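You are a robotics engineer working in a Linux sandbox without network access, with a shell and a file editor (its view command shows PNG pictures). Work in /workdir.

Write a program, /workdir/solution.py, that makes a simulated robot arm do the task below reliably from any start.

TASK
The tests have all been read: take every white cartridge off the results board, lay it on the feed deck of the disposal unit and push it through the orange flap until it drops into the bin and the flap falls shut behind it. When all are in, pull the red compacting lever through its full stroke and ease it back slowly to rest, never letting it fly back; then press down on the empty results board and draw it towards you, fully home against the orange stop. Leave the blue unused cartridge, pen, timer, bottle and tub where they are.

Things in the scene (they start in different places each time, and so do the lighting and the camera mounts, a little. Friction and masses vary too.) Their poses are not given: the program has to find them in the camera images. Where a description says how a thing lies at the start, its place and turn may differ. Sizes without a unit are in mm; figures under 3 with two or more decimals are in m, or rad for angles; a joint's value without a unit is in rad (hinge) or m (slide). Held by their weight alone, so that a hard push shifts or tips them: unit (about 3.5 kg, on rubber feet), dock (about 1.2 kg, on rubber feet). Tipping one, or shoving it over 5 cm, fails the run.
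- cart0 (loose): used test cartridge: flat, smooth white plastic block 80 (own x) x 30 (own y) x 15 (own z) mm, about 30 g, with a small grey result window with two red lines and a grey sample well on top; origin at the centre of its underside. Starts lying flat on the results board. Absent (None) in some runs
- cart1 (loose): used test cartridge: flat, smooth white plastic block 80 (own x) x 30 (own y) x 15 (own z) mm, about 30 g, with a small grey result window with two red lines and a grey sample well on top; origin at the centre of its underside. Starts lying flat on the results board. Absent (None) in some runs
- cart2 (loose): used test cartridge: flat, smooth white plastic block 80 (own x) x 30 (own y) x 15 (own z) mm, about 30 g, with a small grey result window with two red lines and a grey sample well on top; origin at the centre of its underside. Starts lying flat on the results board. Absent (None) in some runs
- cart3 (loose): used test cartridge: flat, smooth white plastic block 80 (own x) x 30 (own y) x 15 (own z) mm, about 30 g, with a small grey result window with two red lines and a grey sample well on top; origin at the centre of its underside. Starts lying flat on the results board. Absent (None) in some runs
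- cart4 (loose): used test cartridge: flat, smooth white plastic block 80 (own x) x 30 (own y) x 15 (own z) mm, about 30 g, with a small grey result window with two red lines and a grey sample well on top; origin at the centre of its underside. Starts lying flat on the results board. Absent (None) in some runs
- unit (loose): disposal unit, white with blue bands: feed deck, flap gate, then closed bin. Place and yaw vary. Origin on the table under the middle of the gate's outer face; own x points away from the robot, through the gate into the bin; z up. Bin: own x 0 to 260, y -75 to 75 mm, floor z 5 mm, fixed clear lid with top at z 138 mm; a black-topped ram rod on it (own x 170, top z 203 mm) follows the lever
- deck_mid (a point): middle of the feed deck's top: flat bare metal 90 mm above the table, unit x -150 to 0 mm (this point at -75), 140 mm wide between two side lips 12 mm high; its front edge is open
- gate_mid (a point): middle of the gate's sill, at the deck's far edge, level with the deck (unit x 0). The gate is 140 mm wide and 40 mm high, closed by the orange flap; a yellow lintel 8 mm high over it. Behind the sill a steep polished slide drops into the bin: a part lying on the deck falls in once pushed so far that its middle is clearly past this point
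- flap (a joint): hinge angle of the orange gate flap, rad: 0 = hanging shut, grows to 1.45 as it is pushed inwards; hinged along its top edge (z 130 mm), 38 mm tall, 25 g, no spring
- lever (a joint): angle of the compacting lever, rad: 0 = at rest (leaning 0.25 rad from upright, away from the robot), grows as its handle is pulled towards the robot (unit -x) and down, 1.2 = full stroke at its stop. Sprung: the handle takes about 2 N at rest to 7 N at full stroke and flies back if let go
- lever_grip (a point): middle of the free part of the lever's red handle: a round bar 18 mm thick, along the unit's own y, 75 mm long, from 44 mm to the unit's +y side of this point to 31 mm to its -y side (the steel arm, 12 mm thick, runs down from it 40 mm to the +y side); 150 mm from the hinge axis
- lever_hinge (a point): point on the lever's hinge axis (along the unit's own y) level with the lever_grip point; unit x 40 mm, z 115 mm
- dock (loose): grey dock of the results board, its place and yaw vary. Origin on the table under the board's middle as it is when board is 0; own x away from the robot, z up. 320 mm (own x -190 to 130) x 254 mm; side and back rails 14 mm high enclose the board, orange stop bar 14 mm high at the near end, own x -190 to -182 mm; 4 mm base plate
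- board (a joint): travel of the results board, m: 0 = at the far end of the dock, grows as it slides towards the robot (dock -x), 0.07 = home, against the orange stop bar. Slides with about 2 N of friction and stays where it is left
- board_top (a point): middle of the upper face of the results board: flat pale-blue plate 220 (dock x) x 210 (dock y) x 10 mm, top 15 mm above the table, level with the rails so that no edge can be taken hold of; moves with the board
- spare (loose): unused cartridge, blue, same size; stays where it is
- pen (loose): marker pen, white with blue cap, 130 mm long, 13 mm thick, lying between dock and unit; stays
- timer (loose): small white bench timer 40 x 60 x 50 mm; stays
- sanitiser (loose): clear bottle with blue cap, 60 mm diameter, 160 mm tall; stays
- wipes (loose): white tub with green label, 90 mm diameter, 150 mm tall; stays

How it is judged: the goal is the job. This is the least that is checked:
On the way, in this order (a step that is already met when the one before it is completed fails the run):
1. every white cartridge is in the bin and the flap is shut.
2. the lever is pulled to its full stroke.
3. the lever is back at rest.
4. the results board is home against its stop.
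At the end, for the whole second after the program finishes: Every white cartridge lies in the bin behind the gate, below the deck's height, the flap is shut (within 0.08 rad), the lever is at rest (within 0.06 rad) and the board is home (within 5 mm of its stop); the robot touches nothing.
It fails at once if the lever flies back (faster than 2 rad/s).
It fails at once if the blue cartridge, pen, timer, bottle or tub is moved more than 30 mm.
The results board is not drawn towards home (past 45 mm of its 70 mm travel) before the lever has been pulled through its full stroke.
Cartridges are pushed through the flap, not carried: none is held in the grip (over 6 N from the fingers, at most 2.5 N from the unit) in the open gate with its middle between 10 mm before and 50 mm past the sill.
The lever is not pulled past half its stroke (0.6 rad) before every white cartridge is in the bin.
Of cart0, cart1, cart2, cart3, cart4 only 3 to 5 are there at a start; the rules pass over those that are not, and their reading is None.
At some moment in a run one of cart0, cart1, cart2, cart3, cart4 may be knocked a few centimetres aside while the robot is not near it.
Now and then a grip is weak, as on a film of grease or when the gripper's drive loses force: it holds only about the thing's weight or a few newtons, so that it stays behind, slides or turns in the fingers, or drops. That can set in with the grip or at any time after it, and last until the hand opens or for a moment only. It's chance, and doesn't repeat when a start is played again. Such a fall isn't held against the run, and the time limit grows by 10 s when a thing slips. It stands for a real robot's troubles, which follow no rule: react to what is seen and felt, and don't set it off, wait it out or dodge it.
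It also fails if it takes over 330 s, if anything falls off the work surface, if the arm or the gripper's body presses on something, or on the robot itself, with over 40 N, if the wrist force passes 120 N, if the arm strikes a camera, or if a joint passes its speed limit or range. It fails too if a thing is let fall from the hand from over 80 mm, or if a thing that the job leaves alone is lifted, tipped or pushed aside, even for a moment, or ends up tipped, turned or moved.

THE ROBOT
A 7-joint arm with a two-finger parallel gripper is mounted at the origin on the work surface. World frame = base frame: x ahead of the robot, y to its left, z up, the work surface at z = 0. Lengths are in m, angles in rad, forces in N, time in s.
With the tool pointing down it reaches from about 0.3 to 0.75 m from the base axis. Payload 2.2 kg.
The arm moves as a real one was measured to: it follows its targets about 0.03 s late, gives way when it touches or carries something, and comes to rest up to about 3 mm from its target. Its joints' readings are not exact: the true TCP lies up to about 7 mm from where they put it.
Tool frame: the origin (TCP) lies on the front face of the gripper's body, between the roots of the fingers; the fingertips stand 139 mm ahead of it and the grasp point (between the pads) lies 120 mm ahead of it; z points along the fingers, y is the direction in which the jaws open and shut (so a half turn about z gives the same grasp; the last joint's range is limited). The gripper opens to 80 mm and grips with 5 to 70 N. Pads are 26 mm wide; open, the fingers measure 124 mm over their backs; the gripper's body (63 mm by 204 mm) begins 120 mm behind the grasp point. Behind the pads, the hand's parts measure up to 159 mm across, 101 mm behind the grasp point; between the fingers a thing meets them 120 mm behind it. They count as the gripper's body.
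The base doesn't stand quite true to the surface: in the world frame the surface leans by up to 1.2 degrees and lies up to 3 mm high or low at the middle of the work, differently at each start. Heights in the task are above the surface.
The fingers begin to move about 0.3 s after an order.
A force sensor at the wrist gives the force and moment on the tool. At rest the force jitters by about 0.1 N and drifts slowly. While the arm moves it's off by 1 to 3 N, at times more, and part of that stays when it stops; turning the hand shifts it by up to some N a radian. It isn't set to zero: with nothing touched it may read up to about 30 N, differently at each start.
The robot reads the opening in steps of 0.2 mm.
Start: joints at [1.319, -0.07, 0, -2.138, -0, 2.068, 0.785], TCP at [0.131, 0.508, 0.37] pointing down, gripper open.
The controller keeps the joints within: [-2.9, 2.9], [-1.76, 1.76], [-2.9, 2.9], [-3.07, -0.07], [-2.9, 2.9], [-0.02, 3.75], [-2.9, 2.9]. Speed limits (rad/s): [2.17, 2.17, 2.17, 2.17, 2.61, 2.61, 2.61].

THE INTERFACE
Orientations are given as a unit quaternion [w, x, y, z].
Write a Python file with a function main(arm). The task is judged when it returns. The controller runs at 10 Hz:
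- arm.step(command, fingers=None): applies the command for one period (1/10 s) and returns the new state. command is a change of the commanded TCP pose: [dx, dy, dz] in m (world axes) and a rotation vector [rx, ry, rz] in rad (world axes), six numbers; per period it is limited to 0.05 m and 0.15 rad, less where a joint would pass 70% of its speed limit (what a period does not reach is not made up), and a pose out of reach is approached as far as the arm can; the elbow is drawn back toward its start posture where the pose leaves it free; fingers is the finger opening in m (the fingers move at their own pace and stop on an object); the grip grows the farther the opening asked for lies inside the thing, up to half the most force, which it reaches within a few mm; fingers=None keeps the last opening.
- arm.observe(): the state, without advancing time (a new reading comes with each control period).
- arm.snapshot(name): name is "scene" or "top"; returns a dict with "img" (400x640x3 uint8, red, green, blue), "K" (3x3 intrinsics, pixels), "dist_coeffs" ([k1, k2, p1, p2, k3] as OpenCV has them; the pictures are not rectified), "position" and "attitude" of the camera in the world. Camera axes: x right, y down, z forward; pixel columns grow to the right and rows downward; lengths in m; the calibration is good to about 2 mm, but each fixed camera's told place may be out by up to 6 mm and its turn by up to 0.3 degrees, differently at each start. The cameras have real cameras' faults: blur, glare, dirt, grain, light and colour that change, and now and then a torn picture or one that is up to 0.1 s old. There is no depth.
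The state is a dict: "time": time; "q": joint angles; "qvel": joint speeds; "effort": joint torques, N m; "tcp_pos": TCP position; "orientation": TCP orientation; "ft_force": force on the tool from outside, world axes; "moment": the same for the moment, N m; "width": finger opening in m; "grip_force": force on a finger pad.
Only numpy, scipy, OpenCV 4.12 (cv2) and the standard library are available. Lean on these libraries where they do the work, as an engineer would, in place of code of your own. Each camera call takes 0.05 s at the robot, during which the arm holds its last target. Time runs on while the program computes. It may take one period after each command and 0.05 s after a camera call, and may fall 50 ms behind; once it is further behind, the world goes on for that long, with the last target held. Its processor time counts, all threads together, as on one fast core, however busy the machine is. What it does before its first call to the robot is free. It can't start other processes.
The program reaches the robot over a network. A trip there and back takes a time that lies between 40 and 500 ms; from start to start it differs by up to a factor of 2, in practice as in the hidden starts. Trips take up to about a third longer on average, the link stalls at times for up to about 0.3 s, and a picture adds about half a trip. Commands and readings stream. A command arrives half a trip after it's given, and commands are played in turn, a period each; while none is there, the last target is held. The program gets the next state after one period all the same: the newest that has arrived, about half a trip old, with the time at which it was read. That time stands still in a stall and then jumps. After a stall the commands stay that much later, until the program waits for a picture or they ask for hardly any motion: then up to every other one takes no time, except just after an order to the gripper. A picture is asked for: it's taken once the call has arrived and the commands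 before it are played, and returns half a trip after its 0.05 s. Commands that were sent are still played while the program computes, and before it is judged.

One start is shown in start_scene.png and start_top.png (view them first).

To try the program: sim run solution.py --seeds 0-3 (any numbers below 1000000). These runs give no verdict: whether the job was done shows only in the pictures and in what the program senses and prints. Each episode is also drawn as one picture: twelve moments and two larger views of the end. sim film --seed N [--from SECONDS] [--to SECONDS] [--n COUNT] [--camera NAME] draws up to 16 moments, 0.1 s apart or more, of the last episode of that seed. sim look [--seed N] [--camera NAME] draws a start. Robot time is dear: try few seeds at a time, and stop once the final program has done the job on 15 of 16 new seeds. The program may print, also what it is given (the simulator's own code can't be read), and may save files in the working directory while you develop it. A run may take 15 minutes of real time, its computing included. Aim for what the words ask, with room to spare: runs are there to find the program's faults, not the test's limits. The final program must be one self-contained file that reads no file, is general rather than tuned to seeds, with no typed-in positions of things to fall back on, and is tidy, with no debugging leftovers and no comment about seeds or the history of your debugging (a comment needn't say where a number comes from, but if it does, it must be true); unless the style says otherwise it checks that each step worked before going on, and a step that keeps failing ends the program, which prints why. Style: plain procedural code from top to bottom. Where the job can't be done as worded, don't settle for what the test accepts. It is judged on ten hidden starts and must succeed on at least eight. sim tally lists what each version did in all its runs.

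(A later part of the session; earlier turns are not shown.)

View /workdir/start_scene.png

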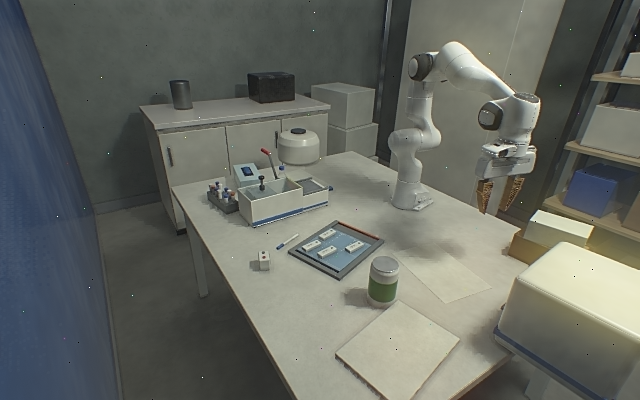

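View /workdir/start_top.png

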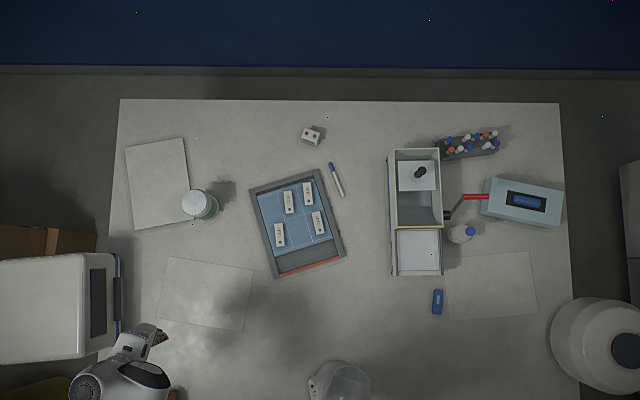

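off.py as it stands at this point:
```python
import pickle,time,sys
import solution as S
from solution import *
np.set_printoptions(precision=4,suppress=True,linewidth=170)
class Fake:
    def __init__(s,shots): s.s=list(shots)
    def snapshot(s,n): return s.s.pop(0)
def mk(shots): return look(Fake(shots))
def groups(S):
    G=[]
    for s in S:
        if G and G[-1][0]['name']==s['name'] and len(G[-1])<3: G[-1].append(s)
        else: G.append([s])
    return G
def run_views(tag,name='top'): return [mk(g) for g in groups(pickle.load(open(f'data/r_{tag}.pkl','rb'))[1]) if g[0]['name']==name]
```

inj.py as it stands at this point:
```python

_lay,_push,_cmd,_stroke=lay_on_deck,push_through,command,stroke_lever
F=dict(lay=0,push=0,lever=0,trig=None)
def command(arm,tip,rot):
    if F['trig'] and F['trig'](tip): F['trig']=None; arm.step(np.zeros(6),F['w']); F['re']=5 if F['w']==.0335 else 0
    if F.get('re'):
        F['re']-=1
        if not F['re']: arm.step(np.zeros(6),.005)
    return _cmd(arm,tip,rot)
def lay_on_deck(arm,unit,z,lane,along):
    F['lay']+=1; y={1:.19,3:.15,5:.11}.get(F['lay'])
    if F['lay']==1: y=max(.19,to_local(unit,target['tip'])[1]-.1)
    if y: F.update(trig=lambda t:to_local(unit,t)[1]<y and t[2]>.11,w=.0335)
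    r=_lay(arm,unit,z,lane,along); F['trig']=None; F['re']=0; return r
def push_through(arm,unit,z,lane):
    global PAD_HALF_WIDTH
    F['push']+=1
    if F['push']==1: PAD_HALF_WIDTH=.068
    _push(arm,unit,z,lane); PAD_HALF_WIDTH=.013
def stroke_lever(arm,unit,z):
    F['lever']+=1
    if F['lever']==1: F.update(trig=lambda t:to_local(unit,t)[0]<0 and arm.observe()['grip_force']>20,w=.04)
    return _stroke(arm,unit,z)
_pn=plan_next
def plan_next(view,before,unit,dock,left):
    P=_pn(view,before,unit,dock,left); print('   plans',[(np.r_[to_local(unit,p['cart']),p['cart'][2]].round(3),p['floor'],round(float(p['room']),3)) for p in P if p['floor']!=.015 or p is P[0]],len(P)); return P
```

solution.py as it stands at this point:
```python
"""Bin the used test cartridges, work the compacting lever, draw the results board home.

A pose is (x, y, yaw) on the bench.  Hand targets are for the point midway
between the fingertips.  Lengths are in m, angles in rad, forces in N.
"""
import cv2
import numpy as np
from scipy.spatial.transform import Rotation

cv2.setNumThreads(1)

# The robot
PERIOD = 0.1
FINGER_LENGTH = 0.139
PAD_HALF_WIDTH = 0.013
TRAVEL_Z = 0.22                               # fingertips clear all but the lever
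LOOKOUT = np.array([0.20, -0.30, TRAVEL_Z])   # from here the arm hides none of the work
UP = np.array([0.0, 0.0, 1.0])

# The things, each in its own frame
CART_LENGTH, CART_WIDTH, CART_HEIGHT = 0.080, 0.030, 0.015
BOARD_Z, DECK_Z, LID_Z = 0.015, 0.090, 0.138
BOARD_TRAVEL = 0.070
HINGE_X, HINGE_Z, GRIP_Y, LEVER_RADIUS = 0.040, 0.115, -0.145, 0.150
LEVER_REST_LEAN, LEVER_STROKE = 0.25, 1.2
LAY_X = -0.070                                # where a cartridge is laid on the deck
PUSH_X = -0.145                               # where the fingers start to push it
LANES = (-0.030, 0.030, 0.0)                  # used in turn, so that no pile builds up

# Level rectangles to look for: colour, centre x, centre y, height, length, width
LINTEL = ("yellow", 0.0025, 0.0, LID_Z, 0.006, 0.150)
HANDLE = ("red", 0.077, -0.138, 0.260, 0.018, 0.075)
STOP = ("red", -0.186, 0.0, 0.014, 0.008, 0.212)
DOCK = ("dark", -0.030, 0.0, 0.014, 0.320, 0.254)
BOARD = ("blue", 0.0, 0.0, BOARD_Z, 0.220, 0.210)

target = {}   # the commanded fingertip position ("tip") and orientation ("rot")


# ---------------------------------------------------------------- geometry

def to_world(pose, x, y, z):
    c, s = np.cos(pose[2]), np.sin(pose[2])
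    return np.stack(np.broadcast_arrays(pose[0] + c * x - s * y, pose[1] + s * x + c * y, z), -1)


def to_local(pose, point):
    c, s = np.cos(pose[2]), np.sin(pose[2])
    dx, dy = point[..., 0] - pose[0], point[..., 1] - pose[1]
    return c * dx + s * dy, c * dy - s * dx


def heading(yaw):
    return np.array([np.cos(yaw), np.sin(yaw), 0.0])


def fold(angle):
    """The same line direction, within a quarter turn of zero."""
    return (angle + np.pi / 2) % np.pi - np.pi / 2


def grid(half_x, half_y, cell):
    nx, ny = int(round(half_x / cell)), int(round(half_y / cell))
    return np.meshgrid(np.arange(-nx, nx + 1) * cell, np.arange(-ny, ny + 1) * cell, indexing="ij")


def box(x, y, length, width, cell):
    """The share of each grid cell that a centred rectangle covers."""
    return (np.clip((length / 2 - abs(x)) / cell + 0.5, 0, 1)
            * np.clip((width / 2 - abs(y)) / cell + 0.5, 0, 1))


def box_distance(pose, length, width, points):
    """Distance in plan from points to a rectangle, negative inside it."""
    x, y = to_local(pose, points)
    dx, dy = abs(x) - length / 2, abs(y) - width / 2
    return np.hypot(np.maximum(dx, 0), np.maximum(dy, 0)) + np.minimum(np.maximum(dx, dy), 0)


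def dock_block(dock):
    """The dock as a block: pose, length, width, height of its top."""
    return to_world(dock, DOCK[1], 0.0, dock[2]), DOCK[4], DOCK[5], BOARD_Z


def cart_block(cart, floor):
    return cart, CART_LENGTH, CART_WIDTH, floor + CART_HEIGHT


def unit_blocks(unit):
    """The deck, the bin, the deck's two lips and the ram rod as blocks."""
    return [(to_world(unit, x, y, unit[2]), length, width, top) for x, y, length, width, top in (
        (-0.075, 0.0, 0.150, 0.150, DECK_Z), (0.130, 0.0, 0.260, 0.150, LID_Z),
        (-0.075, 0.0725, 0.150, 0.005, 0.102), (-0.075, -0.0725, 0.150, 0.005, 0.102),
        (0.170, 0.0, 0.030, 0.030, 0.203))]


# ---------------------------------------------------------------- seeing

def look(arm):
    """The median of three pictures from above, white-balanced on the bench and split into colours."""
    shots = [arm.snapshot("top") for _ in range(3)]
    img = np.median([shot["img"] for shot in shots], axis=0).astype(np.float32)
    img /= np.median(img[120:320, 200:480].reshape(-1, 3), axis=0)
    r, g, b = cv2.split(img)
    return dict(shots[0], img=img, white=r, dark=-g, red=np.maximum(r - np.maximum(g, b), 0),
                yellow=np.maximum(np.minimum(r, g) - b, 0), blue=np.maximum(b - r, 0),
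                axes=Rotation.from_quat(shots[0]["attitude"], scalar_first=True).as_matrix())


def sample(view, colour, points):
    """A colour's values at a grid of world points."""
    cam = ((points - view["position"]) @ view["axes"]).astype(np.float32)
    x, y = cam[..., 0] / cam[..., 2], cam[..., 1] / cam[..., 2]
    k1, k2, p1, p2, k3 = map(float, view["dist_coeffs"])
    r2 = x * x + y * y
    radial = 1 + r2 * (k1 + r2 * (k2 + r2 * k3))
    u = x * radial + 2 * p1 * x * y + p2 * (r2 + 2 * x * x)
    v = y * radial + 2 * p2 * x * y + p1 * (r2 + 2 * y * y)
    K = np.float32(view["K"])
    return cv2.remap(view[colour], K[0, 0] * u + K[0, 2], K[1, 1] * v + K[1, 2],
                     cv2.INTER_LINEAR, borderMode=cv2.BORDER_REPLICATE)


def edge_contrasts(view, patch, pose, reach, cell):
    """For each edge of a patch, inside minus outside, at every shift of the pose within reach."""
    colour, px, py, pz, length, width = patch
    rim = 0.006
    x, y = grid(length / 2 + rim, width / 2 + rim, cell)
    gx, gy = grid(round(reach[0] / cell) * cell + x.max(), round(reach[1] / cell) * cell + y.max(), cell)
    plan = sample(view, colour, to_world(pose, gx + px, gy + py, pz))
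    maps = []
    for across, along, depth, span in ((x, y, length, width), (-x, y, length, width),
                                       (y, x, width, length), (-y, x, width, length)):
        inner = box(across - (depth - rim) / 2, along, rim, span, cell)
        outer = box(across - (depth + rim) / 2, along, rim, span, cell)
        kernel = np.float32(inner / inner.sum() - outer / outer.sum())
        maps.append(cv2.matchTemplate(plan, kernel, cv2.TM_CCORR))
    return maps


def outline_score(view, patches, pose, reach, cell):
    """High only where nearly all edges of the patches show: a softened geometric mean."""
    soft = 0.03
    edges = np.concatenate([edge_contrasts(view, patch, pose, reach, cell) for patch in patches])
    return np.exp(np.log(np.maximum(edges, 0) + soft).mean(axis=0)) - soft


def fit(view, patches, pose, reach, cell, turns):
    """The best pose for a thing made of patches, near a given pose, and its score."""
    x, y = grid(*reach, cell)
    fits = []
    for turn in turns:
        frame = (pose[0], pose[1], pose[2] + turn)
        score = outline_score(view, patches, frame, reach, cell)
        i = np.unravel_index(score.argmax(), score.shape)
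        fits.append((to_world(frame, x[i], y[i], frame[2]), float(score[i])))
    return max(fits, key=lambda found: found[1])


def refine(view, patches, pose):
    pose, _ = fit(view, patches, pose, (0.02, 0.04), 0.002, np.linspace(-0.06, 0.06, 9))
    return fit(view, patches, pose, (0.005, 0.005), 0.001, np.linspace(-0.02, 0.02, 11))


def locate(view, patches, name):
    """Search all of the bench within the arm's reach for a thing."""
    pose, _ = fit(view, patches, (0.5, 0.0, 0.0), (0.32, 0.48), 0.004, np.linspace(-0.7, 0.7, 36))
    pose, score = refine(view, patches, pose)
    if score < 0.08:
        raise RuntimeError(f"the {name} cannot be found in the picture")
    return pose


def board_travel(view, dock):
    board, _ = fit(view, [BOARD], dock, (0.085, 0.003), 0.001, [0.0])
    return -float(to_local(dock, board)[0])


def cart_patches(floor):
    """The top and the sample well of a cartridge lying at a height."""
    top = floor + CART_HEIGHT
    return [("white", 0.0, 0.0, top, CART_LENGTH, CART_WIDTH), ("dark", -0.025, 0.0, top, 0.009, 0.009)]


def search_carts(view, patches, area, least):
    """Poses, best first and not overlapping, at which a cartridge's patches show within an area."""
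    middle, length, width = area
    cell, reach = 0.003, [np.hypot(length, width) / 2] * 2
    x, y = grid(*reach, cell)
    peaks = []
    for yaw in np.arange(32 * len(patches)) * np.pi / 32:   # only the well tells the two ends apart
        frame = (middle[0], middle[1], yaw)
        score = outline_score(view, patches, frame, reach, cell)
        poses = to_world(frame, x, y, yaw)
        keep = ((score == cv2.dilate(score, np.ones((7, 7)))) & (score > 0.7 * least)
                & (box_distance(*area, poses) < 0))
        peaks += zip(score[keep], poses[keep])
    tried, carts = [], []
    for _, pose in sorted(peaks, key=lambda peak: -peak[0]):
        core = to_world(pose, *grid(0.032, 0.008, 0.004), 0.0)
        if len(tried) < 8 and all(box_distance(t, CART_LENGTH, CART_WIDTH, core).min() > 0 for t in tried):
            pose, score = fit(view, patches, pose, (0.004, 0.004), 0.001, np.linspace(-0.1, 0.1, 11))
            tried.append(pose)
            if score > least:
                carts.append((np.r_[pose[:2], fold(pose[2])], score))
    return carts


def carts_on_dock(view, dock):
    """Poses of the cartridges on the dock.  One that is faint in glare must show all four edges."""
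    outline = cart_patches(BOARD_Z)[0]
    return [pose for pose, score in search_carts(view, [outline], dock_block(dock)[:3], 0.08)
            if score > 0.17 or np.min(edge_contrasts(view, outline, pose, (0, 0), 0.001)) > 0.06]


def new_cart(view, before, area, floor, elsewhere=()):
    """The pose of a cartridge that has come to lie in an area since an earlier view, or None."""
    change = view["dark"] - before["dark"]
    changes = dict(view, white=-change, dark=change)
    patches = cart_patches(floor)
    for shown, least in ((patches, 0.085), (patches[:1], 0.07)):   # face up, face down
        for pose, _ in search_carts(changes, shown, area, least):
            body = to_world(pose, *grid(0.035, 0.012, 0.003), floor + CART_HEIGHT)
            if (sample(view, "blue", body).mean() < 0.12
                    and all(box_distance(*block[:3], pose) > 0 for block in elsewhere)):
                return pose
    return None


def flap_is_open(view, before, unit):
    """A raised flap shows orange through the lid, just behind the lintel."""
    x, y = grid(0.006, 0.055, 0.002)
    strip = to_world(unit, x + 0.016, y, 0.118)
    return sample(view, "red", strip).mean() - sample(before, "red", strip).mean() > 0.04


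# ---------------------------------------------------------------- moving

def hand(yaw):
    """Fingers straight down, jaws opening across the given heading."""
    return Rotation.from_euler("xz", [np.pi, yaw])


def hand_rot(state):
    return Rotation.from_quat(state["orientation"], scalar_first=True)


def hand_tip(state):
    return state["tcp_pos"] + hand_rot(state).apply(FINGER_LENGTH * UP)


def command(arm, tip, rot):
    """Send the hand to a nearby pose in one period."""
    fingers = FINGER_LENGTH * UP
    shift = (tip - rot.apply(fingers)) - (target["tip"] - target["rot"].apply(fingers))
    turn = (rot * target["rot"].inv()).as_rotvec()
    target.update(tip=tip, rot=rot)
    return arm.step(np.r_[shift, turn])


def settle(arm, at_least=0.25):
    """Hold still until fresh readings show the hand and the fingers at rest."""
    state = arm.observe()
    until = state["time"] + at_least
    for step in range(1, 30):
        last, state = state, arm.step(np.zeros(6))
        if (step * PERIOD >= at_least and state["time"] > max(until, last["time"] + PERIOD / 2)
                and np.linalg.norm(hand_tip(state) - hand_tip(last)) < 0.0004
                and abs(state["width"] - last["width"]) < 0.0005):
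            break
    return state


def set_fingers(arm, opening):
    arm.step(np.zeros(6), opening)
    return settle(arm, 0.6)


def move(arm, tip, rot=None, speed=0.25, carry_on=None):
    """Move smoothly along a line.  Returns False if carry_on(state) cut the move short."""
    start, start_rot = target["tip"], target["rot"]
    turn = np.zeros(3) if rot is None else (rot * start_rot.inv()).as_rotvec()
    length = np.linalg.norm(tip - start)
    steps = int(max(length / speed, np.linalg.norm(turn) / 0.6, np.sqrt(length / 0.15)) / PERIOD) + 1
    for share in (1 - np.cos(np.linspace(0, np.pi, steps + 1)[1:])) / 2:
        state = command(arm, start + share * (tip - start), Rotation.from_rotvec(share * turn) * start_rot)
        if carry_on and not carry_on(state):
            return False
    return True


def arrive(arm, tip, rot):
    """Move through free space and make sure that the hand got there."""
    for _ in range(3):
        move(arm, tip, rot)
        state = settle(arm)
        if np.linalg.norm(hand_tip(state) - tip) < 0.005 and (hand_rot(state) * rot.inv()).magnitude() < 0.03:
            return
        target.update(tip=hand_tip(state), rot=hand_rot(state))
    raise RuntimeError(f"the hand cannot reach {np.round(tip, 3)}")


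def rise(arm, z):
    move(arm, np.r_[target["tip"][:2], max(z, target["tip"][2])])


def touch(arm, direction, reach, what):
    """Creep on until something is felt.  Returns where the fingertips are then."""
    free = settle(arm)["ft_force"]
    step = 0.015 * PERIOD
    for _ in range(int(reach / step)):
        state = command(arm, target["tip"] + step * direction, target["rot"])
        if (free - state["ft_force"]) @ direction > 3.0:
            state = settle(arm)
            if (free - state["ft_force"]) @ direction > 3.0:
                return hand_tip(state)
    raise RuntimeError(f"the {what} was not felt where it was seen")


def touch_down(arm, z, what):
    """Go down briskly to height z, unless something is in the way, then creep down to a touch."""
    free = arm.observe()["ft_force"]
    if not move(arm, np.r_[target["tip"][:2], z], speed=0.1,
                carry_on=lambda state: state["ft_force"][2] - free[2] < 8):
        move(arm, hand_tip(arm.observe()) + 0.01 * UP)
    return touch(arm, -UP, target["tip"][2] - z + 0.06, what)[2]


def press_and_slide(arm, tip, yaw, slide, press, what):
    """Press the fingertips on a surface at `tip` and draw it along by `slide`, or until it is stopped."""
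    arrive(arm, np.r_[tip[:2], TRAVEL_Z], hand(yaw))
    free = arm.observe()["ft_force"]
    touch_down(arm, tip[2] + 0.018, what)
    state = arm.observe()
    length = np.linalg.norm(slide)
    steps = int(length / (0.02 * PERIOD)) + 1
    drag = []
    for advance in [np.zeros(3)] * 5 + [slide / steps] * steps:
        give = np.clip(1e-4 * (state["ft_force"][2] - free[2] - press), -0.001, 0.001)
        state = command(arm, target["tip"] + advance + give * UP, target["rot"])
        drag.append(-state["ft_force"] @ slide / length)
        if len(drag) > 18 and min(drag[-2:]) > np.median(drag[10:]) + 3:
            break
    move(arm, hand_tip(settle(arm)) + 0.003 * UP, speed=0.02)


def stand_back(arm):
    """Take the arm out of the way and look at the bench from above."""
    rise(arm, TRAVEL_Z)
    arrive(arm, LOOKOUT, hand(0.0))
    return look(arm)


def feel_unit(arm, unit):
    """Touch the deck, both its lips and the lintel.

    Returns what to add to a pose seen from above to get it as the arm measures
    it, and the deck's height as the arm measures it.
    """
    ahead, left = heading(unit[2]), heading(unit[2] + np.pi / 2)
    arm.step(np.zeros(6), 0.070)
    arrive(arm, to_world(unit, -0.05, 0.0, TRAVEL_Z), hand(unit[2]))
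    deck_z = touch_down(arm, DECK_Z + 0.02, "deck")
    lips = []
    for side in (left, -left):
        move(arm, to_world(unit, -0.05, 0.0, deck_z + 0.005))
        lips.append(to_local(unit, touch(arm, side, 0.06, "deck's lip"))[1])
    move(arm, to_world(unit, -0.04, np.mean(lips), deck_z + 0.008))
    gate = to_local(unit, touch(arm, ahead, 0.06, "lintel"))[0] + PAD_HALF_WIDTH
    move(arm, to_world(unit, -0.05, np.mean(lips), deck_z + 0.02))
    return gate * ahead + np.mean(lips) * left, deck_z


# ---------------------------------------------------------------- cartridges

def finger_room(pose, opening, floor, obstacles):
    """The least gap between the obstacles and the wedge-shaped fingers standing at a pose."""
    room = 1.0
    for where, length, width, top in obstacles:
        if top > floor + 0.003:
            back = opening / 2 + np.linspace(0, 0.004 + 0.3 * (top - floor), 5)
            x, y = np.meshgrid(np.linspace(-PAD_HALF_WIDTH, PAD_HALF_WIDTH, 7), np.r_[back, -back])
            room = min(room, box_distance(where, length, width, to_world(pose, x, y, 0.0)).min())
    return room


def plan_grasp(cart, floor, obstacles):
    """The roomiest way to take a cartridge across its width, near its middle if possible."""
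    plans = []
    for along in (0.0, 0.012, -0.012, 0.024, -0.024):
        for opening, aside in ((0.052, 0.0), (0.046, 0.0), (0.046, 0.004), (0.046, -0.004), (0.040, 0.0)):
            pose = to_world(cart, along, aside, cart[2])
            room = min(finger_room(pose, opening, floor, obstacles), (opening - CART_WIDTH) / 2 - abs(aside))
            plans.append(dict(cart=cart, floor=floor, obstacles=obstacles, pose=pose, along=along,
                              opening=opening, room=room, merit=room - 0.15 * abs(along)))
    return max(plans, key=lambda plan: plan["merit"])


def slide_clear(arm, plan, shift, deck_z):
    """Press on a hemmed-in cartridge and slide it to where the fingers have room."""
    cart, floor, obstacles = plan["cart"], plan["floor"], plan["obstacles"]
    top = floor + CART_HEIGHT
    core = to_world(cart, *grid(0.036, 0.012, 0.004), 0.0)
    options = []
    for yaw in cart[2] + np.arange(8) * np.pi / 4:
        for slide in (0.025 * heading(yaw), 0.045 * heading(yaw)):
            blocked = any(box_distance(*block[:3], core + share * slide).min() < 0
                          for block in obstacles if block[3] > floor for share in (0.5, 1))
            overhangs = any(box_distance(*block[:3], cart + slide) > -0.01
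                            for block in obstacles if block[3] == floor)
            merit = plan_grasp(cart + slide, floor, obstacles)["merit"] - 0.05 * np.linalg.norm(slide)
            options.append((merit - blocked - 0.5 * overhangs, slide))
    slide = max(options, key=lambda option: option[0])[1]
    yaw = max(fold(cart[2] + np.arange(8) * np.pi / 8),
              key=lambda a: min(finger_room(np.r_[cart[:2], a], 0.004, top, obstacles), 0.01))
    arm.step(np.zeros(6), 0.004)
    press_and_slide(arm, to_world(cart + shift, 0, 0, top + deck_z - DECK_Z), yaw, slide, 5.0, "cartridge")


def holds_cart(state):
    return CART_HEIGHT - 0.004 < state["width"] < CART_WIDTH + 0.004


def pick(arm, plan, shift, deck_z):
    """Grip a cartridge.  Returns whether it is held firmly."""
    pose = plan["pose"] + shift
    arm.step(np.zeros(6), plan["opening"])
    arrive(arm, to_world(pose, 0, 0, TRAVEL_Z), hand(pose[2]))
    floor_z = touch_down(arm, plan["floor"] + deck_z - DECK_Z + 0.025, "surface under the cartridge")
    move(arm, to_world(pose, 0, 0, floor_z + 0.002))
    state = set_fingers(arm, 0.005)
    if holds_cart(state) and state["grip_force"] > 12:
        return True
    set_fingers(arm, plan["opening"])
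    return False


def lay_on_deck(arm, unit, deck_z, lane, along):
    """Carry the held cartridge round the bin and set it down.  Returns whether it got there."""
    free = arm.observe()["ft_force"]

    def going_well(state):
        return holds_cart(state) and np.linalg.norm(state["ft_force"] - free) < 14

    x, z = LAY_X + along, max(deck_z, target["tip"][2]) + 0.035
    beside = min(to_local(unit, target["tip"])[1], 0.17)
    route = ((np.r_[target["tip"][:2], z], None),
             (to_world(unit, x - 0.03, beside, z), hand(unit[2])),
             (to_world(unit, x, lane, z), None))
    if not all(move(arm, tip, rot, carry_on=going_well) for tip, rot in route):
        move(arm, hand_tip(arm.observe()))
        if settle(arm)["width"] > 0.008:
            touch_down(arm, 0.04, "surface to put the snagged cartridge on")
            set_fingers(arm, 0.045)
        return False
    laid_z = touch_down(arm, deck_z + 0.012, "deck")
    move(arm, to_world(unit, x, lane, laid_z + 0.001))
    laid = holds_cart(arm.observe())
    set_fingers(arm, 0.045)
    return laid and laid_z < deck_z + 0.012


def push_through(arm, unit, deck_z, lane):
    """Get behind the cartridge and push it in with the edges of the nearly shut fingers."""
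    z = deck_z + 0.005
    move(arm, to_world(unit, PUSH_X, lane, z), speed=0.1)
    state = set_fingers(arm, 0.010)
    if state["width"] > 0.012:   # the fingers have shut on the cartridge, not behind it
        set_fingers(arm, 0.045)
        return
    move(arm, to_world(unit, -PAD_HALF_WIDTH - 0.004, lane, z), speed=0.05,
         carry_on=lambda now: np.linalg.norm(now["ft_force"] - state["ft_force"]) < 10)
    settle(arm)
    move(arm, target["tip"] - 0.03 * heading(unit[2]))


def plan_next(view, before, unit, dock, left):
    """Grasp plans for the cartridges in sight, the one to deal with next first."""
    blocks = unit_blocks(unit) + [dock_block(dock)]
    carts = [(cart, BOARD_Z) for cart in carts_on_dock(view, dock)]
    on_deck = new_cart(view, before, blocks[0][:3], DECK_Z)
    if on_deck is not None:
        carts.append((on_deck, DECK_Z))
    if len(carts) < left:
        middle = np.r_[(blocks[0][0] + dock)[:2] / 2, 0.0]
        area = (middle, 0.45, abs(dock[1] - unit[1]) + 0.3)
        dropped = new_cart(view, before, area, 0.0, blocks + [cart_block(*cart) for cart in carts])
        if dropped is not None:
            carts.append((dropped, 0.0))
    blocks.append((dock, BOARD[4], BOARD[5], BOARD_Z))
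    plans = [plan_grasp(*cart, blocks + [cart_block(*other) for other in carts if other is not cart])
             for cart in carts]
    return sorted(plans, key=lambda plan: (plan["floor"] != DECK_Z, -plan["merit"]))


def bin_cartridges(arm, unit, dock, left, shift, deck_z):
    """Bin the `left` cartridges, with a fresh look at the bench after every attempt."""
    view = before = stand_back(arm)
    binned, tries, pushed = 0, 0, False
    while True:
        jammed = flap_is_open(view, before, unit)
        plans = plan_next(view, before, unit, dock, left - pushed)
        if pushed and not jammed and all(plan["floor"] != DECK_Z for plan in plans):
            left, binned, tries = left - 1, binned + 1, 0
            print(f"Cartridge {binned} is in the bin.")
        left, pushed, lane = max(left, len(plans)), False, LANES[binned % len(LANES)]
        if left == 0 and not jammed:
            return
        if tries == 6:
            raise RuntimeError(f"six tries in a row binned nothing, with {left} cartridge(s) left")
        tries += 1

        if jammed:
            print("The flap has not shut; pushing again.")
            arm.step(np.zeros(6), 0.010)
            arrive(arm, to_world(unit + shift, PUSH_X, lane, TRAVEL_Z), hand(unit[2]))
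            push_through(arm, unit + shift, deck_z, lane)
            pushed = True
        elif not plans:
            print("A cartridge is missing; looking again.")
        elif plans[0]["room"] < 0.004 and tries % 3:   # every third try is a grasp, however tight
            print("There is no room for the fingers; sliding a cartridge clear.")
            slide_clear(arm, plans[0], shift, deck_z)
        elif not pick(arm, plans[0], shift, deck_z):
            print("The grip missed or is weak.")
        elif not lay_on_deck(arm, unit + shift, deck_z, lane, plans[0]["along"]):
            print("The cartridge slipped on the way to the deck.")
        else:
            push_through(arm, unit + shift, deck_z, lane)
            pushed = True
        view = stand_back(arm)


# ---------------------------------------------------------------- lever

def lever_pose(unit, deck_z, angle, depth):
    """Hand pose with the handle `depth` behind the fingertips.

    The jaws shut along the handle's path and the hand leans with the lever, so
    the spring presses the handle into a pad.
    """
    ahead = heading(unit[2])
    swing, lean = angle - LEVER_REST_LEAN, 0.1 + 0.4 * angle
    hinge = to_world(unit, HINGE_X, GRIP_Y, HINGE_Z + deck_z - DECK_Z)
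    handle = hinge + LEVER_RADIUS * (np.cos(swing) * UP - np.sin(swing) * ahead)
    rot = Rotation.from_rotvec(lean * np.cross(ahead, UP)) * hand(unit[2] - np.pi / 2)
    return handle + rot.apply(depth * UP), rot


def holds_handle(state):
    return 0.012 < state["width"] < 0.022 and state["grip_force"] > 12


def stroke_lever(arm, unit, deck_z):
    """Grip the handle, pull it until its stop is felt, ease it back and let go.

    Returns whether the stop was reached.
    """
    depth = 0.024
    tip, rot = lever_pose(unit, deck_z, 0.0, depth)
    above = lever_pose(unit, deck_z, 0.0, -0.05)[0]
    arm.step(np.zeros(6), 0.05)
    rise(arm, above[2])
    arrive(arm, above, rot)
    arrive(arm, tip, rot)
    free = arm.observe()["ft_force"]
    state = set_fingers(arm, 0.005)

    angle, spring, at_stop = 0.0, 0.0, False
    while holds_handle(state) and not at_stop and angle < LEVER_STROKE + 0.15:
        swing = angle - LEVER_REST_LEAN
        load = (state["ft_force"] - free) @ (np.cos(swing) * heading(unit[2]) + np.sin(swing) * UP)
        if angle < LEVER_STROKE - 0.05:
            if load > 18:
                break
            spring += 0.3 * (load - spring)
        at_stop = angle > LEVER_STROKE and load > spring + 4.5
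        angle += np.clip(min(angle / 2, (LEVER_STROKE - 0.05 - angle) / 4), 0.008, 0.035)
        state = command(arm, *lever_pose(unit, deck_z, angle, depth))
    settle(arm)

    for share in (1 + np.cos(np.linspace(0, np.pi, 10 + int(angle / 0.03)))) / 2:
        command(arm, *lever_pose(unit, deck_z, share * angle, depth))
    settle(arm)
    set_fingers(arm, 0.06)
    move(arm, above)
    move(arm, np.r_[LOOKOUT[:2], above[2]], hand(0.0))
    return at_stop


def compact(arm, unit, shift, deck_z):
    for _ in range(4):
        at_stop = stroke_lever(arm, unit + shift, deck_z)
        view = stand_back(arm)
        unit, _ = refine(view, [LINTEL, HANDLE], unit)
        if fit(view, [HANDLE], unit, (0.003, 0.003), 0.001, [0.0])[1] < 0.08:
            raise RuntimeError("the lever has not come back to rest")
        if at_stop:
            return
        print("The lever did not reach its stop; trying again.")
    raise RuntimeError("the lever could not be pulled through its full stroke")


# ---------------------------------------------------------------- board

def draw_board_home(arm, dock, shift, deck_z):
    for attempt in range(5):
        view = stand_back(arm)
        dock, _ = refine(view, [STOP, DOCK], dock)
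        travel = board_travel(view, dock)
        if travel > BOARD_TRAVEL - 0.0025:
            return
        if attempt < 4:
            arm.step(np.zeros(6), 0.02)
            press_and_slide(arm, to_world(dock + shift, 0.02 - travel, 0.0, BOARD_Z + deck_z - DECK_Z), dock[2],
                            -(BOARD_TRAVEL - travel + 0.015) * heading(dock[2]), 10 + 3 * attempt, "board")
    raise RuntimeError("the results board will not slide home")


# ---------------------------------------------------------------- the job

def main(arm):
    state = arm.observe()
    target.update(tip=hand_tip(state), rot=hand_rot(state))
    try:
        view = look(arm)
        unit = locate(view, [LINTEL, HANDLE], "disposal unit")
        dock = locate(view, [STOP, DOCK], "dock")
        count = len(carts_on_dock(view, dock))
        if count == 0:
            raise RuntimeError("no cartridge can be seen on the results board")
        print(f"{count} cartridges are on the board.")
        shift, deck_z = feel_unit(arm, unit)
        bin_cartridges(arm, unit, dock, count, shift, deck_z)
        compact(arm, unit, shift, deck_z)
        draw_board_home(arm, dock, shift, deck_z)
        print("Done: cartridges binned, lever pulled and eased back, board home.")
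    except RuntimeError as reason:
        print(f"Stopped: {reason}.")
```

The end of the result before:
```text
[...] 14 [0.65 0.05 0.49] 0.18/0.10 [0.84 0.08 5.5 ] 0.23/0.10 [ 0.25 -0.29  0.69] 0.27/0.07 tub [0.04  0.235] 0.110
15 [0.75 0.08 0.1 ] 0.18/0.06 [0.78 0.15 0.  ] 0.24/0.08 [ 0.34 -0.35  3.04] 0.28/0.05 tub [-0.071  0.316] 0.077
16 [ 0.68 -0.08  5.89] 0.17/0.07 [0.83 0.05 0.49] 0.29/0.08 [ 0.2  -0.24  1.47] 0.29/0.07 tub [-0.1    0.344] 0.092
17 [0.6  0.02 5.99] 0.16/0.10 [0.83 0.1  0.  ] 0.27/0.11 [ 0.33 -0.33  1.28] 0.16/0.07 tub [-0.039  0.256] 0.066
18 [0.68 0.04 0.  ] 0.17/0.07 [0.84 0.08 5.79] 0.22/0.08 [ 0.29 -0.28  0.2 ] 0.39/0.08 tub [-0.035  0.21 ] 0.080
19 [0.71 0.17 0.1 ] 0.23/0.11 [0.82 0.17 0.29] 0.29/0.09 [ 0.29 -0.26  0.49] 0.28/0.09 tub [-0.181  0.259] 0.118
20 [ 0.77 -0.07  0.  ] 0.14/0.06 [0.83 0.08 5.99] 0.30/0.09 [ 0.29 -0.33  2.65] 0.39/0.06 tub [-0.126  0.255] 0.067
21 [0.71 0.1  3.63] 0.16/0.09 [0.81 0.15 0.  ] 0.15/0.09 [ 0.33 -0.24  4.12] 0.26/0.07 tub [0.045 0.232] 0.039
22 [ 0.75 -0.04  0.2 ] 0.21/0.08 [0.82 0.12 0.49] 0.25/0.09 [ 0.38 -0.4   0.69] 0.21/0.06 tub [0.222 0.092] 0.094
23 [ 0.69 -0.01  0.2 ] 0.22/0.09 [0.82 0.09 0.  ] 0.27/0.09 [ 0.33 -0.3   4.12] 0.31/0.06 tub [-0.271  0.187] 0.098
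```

```bash
cd /workdir; python3 - <<'E'
s=open('solution.py').read()
def rep(a,b):
    global s
    assert s.count(a)==1,a
    s=s.replace(a,b)
def between(a,b,new):
    global s
    i=s.index(a); j=s.index(b,i) if b else len(s)
    s=s[:i]+new+s[j:]
rep('''BOARD_Z, 0.220, 0.210)
''','''BOARD_Z, 0.220, 0.210)
PEN = [("white", -0.017, 0.0, 0.010, 0.096, 0.013), ("blue", 0.048, 0.0, 0.010, 0.034, 0.013)]
TIMER = [("white", 0.0, 0.0, 0.050, 0.040, 0.060), ("red", 0.0, 0.014, 0.050, 0.010, 0.010),
         ("dark", 0.0, -0.014, 0.050, 0.010, 0.010)]
SPARE = [("blue", 0.0, 0.0, CART_HEIGHT, CART_LENGTH, CART_WIDTH)]
''')
rep('''blue=np.maximum(b - r, 0),
''','''green=g - np.maximum(r, b),
                blue=np.maximum(b - r, 0),
''')
between('def search_carts','def flap_is_open','''def overlaps(cart, others):
    core = to_world(cart, *grid(0.032, 0.008, 0.004), 0.0)
    return any(box_distance(other, CART_LENGTH, CART_WIDTH, core).min() < 0 for other in others)


def search(view, patches, area, least, excluded=()):
    """Where a small thing shows within an area but off the excluded blocks: (pose, score), best first."""
    middle, length, width = area
    cell, reach = 0.003, [np.hypot(length, width) / 2] * 2
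    x, y = grid(*reach, cell)
    peaks = []
    for yaw in np.arange(32 if len(patches) == 1 else 64) * np.pi / 32:   # a lone patch has no front or back
        frame = (middle[0], middle[1], yaw)
        score = outline_score(view, patches, frame, reach, cell)
        keep = (score == cv2.dilate(score, np.ones((7, 7)))) & (score > 0.7 * least)
        peaks += zip(to_world(frame, x[keep], y[keep], yaw), score[keep])
    found = []
    for pose, _ in sorted(peaks, key=lambda peak: -peak[1]):
        if (len(found) < 8 and box_distance(*area, pose) < 0
                and all(box_distance(*block[:3], pose) > 0 for block in excluded)
                and not overlaps(pose, [other for other, _ in found])):
            found.append(fit(view, patches, pose, (0.004, 0.004), 0.001, np.linspace(-0.1, 0.1, 11)))
    return [(pose, score) for pose, score in found if score > least]


def carts_on_dock(view, dock):
    """Poses of the cartridges on the dock.  One that is faint in glare must show all four edges."""
    outline = cart_patches(BOARD_Z)[0]
    return [pose for pose, score in search(view, [outline], dock_block(dock)[:3], 0.08)
            if score > 0.17 or np.min(edge_contrasts(view, outline, pose, (0, 0), 0.001)) > 0.07]


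def new_carts(view, before, area, floor, wanted, excluded=()):
    """Poses of up to `wanted` cartridges that have come to lie in an area since an earlier view."""
    change = view["dark"] - before["dark"]
    changes = dict(view, white=-change, dark=change)
    face_up = cart_patches(floor)
    face_down = face_up[:1]
    on_edge = [("white", 0.0, 0.0, floor + CART_WIDTH, CART_LENGTH, CART_HEIGHT)]
    carts = []
    for patches, least in ((face_up, 0.09), (face_down, 0.11), (on_edge, 0.15)):
        for pose, score in search(changes, patches, area, least, excluded):
            plain = outline_score(view, patches, pose, (0, 0), 0.001).item()
            if score * plain > least ** 2 and not overlaps(pose, carts):
                carts.append(pose)
            if len(carts) == wanted:
                return carts
    return carts


def tub_block(view, dock):
    """The tub, from the crescent of its green label that faces the camera."""
    points = to_world(dock, *grid(0.4, 0.4, 0.004), 0.07)
    green = cv2.GaussianBlur(sample(view, "green", points), (0, 0), 3)
    label = points[np.unravel_index(green.argmax(), green.shape)]
    away = np.arctan2(label[1] - view["position"][1], label[0] - view["position"][0])
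    return to_world((label[0], label[1], away), 0.04, 0.0, away), 0.09, 0.09, 0.15


def small_blocks(view, near, excluded):
    """The pen, the timer and the blue cartridge, as far as they lie near a pose."""
    things = ((PEN, 0.130, 0.013, 0.013), (TIMER, 0.040, 0.060, 0.050),
              (SPARE, CART_LENGTH, CART_WIDTH, CART_HEIGHT))
    return [(pose, *size) for patches, *size in things
            for pose, _ in search(view, patches, (near, 0.26, 0.26), 0.12, excluded)[:1]]


''')
rep('''            x, y = np.meshgrid(np.linspace(-PAD_HALF_WIDTH, PAD_HALF_WIDTH, 7), np.r_[back, -back])
''','''            x, y = np.meshgrid(np.linspace(-PAD_HALF_WIDTH, PAD_HALF_WIDTH, 7), np.r_[back, -back])
            if top - floor > FINGER_LENGTH:   # tall enough to meet the gripper's body
                x, y = grid(0.034, 0.102, 0.017)
''')
rep('''    plans = []
    for along''','''    cart = np.r_[cart[:2], fold(cart[2])]
    plans = []
    for along''')
rep('''(0.025 * heading(yaw), 0.045 * heading(yaw)):
''','''np.outer((0.025, 0.045, 0.08, 0.12), heading(yaw)):
            path = core + np.linspace(0.015 * heading(yaw), slide, 8)[:, None, None]
''')
rep('''any(box_distance(*block[:3], core + share * slide).min() < 0
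                          for block in obstacles if block[3] > floor for share in (0.5, 1))''','''any(box_distance(*block[:3], path).min() < 0 for block in obstacles if block[3] > floor)''')
rep('DECK_Z + 0.025, "surface under the cartridge")','DECK_Z + 0.03, "surface under the cartridge")')
between('''    x, z = LAY_X + along''','''    laid_z = touch_down''','''    start = target["tip"]
    x, z = LAY_X + along, max(deck_z, start[2]) + 0.04
    beside = min(to_local(unit, start)[1], 0.17)
    route = ((np.r_[start[:2], z], None, 0.1),
             (to_world(unit, x - 0.03, beside, z), hand(unit[2]), 0.15),
             (to_world(unit, x, lane, z), None, 0.12))
    if not all(move(arm, *leg, carry_on=going_well) for leg in route):
        move(arm, hand_tip(arm.observe()))
        if settle(arm)["width"] > 0.008:   # snagged or turned, but still held: put it back
            move(arm, np.r_[start[:2], target["tip"][2]])
            move(arm, touch(arm, -UP, 0.2, "surface to put the cartridge back on"))
            set_fingers(arm, min(arm.observe()["width"] + 0.018, 0.08))
        return False
''')
between('def plan_next','def bin_cartridges','''def plan_next(view, first_view, empty_deck, unit, dock, left):
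    """Grasp plans for the cartridges in sight, the one to deal with next first."""
    blocks = unit_blocks(unit) + [dock_block(dock)]
    carts = [(cart, BOARD_Z) for cart in carts_on_dock(view, dock)]
    deck = (blocks[0][0], 0.150, 0.114)   # where the middle of a cartridge can be between the lips
    carts += [(cart, DECK_Z) for cart in new_carts(view, empty_deck, deck, DECK_Z, 1)]
    if len(carts) < left:   # knocked off the dock or dropped
        ends = np.array([dock[:2] + 0.24, dock[:2] - 0.27, deck[0][:2] - (0.18, 0.1)])
        bench = (np.r_[(ends.min(axis=0) + ends.max(axis=0)) / 2, 0.0], *np.ptp(ends, axis=0))
        taken = blocks + [cart_block(*cart) for cart in carts]
        for cart in new_carts(view, first_view, bench, 0.0, left - len(carts), taken):
            carts.append((cart, 0.0))
            blocks += small_blocks(first_view, cart, taken)
    blocks += [tub_block(view, dock), (dock, BOARD[4], BOARD[5], BOARD_Z)]
    plans = [plan_grasp(*cart, blocks + [cart_block(*other) for other in carts if other is not cart])
             for cart in carts]
    return sorted(plans, key=lambda plan: (plan["floor"] != DECK_Z, -plan["merit"]))


''')
rep('def bin_cartridges(arm, unit,','def bin_cartridges(arm, first_view, unit,')
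rep('bin_cartridges(arm, unit, dock, count','bin_cartridges(arm, view, unit, dock, count')
rep('view = before = stand_back','view = empty_deck = stand_back')
rep('jammed = flap_is_open(view, before, unit)','jammed = flap_is_open(view, empty_deck, unit)')
rep('plan_next(view, before, unit, dock, left - pushed)','plan_next(view, first_view, empty_deck, unit, dock, left - pushed)')
open('solution.py','w').write(s)
s=open('inj.py').read()
rep('PAD_HALF_WIDTH=.068','PAD_HALF_WIDTH=.061')
rep('def plan_next(view,before,unit,dock,left):\n    P=_pn(view,before,unit,dock,left)','def plan_next(view,f,before,unit,dock,left):\n    P=_pn(view,f,before,unit,dock,left)')
rep('{1:.19,3:.15,5:.11}','{1:.19,4:.13}')
rep("if F['lever']==1:","if F['lever']==0:")
open('inj.py','w').write(s)
E
sed -i 's/search_carts/search/' audit.py
cat > v11.py <<'E'
from off import *
for t,i,left in (('k57085826',3,3),('k57085826',6,1),('k88787438',3,3),('k88787438',8,1),('k61027308',2,3),('k99026303',4,4),('k64172872',4,2)):
    V=run_views(t); u=locate(V[0],[LINTEL,HANDLE],''); k=locate(V[0],[STOP,DOCK],''); t0=time.process_time()
    P=plan_next(V[i],V[0],V[1],u,k,left); print(t,i,left,[(np.r_[to_local(u,p['cart']),p['cart'][2]].round(3),p['floor'],round(float(p['room']),3),len(p['obstacles'])) for p in P],round(time.process_time()-t0,1))
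E
python3 v11.py; cat solution.py inj.py log.py > dev.py; time sim run dev.py --seeds 2,15,20
```

```text
k57085826 3 3 [(array([-0.068,  0.028,  0.333]), 0.09, 0.008, 10), (array([ 0.055,  0.366, -0.236]), 0.015, 0.011, 10), (array([-0.078,  0.074, -0.296]), 0.0, -0.041, 10)] 4.4
k57085826 6 1 [(array([ 0.057,  0.367, -0.236]), 0.015, 0.011, 8)] 0.8
k88787438 3 3 [(array([-0.034, -0.031, -0.078]), 0.09, 0.008, 10), (array([ 0.096,  0.156, -0.138]), 0.015, 0.011, 10), (array([-0.092,  0.1  ,  0.078]), 0.0, -0.022, 10)] 3.8
k88787438 8 1 [(array([-0.092,  0.1  ,  0.078]), 0.0, -0.022, 8)] 3.3
k61027308 2 3 [(array([ 0.079,  0.446, -0.609]), 0.015, 0.011, 10), (array([-0.068,  0.186, -0.235]), 0.0, 0.011, 10), (array([-0.005,  0.234, -0.531]), 0.0, -0.001, 10)] 5.2
k99026303 4 4 [(array([-0.097,  0.024,  0.687]), 0.09, 0.011, 11), (array([-0.03 ,  0.403, -0.058]), 0.015, 0.01, 11), (array([-0.181,  0.14 ,  0.765]), 0.0, 0.01, 11), (array([-0.008,  0.46 , -0.256]), 0.015, 0.011, 11)] 4.1
k64172872 4 2 [(array([-0.094,  0.02 ,  0.745]), 0.09, 0.011, 8)] 3.2
seed 2: ran (199.82 s, 18.26 s of it while the program computed)
  peaks (forces smoothed over 0.04 s; joint_speed as a share of its limit): {'wrist_N': 13.04, 'joint_speed': 0.53}
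  printed:
    3 cartridges are on the board.
    19.8 feel_unit (array([-0.0019,  0.0017,  0.    ]), np.float64(0.08775811260185112)) 
       plans [(array([ 0.138,  0.321, -0.275]), 0.015, 0.011)] 3
    32.6 pick True along 0.00 open 0.052 room 0.0110
    37.1 lay_on_deck False 
    The cartridge slipped on the way to the deck.
       plans [(array([ 0.026,  0.304, -0.471]), 0.015, 0.011), (array([-0.087,  0.142, -1.571]), 0.0, 0.011)] 3
    51.7 pick True along 0.00 open 0.052 room 0.0110
    59.4 lay_on_deck True 
    63.8 push_through None 
       plans [(array([-0.068,  0.028,  0.353]), 0.09, 0.008)] 2
    74.8 pick True along 0.00 open 0.046 room 0.0080
    80.0 lay_on_deck True 
    85.2 push_through None 
       plans [(array([ 0.055,  0.366, -0.236]), 0.015, 0.011), (array([-0.087,  0.141, -1.571]), 0.0, 0.011)] 2
    Cartridge 1 is in the bin.
    99.5 pick True along 0.00 open 0.052 room 0.0110
    107.3 lay_on_deck False 
    The cartridge slipped on the way to the deck.
       plans [(array([-0.153,  0.056, -1.278]), 0.09, 0.011), (array([-0.147,  0.096,  0.296]), 0.0, -0.014)] 2
    122.6 pick False along 0.02 open 0.052 room 0.0110
    The grip missed or is weak.
       plans [(array([-0.074,  0.123, -1.374]), 0.0, 0.011), (array([-0.147,  0.095,  0.353]), 0.0, -0.005)] 2
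    137.7 pick True along -0.02 open 0.052 room 0.0108
    146.1 lay_on_deck True 
    151.3 push_through None 
       plans [(array([-0.146,  0.058, -1.078]), 0.09, 0.009)] 1
    163.9 pick False along 0.02 open 0.052 room 0.0091
    The grip missed or is weak.
       plans [(array([-0.153,  0.056, -1.278]), 0.09, 0.011), (array([-0.147,  0.096,  0.296]), 0.0, -0.014)] 2
    178.4 pick False along 0.02 open 0.052 room 0.0110
    The grip missed or is weak.
       plans [(array([-0.147,  0.095,  0.335]), 0.0, -0.004)] 1
    193.0 pick False along -0.02 open 0.046 room -0.0037
    The grip missed or is weak.
       plans [(array([-0.15 ,  0.051, -1.18 ]), 0.09, 0.011), (array([-0.151,  0.095,  0.745]), 0.0, -0.013)] 2
    Stopped: six tries in a row binned nothing, with 2 cartridge(s) left.
    log 57085826
seed 15: ran (265.32 s, 18.57 s of it while the program computed)
  peaks (forces smoothed over 0.04 s; joint_speed as a share of its limit): {'wrist_N': 20.39, 'joint_speed': 0.53}
  printed:
    3 cartridges are on the board.
    19.7 feel_unit (array([-0.0001,  0.0019,  0.    ]), np.float64(0.08562301062690608)) 
       plans [(array([-0.07 ,  0.199, -0.156]), 0.015, 0.011)] 3
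    31.1 pick True along 0.00 open 0.052 room 0.0110
    34.6 lay_on_deck False 
    The cartridge slipped on the way to the deck.
       plans [(array([ 0.033,  0.255, -0.236]), 0.015, 0.011), (array([-0.102,  0.1  ,  0.118]), 0.0, -0.022)] 3
    47.3 pick True along 0.00 open 0.052 room 0.0110
    54.3 lay_on_deck True 
    58.6 push_through None 
       plans [(array([-0.033, -0.031, -0.078]), 0.09, 0.008)] 2
    69.0 pick True along 0.00 open 0.046 room 0.0080
    73.2 lay_on_deck True 
    78.3 push_through None 
       plans [(array([ 0.096,  0.156, -0.138]), 0.015, 0.011), (array([-0.102,  0.1  ,  0.118]), 0.0, -0.022)] 2
    Cartridge 1 is in the bin.
    91.7 pick True along 0.00 open 0.052 room 0.0110
    99.5 lay_on_deck False 
    The cartridge slipped on the way to the deck.
       plans [(array([-0.12 ,  0.188, -1.513]), 0.015, 0.011), (array([-0.118,  0.138,  1.413]), 0.0, 0.011)] 2
    113.1 pick True along 0.00 open 0.052 room 0.0110
    121.6 lay_on_deck True 
    126.9 push_through None 
       plans [(array([-0.1  ,  0.097,  0.   ]), 0.0, -0.03)] 1
    Cartridge 2 is in the bin.
    There is no room for the fingers; sliding a cartridge clear.
    144.5 slide_clear None 
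       plans [(array([-0.106,  0.107,  0.335]), 0.0, -0.009)] 1
    There is no room for the fingers; sliding a cartridge clear.
    161.4 slide_clear None 
       plans [(array([-0.126,  0.114,  0.176]), 0.0, -0.011)] 1
    176.1 pick False along 0.01 open 0.040 room -0.0106
    The grip missed or is weak.
       plans [(array([-0.126,  0.114,  0.156]), 0.0, -0.008)] 1
    There is no room for the fingers; sliding a cartridge clear.
    192.0 slide_clear None 
       plans [(array([-0.172,  0.104,  0.176]), 0.0, 0.011)] 1
    205.4 pick True along -0.02 open 0.052 room 0.0110
    211.5 lay_on_deck True 
    216.5 push_through None 
       plans [] 0
    Cartridge 3 is in the bin.
    243.8 stroke_lever True 
    247.0 board_travel 0.0029999999999999814 
    263.9 board_travel 0.06899999999999998 
    Done: cartridges binned, lever pulled and eased back, board home.
    log 88787438
seed 20: ran (193.66 s, 14.28 s of it while the program computed)
  peaks (forces smoothed over 0.04 s; joint_speed as a share of its limit): {'wrist_N': 20.87, 'joint_speed': 0.49}
  printed:
    3 cartridges are on the board.
    19.7 feel_unit (array([-0.0005,  0.0091,  0.    ]), np.float64(0.09479110692615655)) 
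       plans [(array([ 0.089,  0.251, -0.353]), 0.015, 0.011)] 3
    32.5 pick True along 0.00 open 0.052 room 0.0110
    37.2 lay_on_deck False 
    The cartridge slipped on the way to the deck.
       plans [(array([ 0.024,  0.414, -0.118]), 0.015, 0.011), (array([-0.107,  0.101, -1.218]), 0.0, 0.011)] 3
    51.8 pick True along 0.00 open 0.052 room 0.0110
    59.6 lay_on_deck True 
    63.8 push_through None 
       plans [(array([-0.033, -0.03 , -0.02 ]), 0.09, 0.008)] 2
    73.9 pick True along 0.00 open 0.046 room 0.0080
    78.3 lay_on_deck True 
    83.7 push_through None 
       plans [(array([-0.009,  0.281, -0.156]), 0.015, 0.011)] 1
    Cartridge 1 is in the bin.
    97.4 pick True along 0.00 open 0.052 room 0.0110
    98.9 lay_on_deck False 
    The cartridge slipped on the way to the deck.
       plans [(array([-0.007,  0.284, -0.176]), 0.015, 0.011), (array([-0.107,  0.102, -1.216]), 0.0, 0.009)] 2
    114.0 pick True along 0.00 open 0.052 room 0.0110
    120.8 lay_on_deck True 
    126.0 push_through None 
       plans [] 0
    Cartridge 2 is in the bin.
    A cartridge is missing; looking again.
       plans [(array([ 0.06 , -0.096,  0.904]), 0.0, -0.004)] 1
    There is no room for the fingers; sliding a cartridge clear.
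    143.2 slide_clear None 
       plans [(array([-0.125,  0.035, -1.354]), 0.09, 0.011)] 1
    The flap has not shut; pushing again.
    155.1 push_through None 
       plans [(array([-0.002,  0.039,  1.256]), 0.09, -0.03)] 1
    The flap has not shut; pushing again.
    166.0 push_through None 
       plans [(array([-0.002,  0.039,  1.256]), 0.09, -0.03)] 1
    The flap has not shut; pushing again.
    177.2 push_through None 
       plans [(array([-0.125,  0.035, -1.354]), 0.09, 0.011)] 1
    The flap has not shut; pushing again.
    188.4 push_through None 
       plans [(array([-0.002,  0.039,  1.256]), 0.09, -0.03)] 1
    Stopped: six tries in a row binned nothing, with 1 cartridge(s) left.
    log 45739683
seed 2 drawn, picture: /workdir/pics/film_38_2.png
seed 15 drawn, picture: /workdir/pics/film_38_15.png
seed 20 drawn, picture: /workdir/pics/film_38_20.png
3 run

real	7m40.069s
user	0m0.053s
sys	0m0.016s
```

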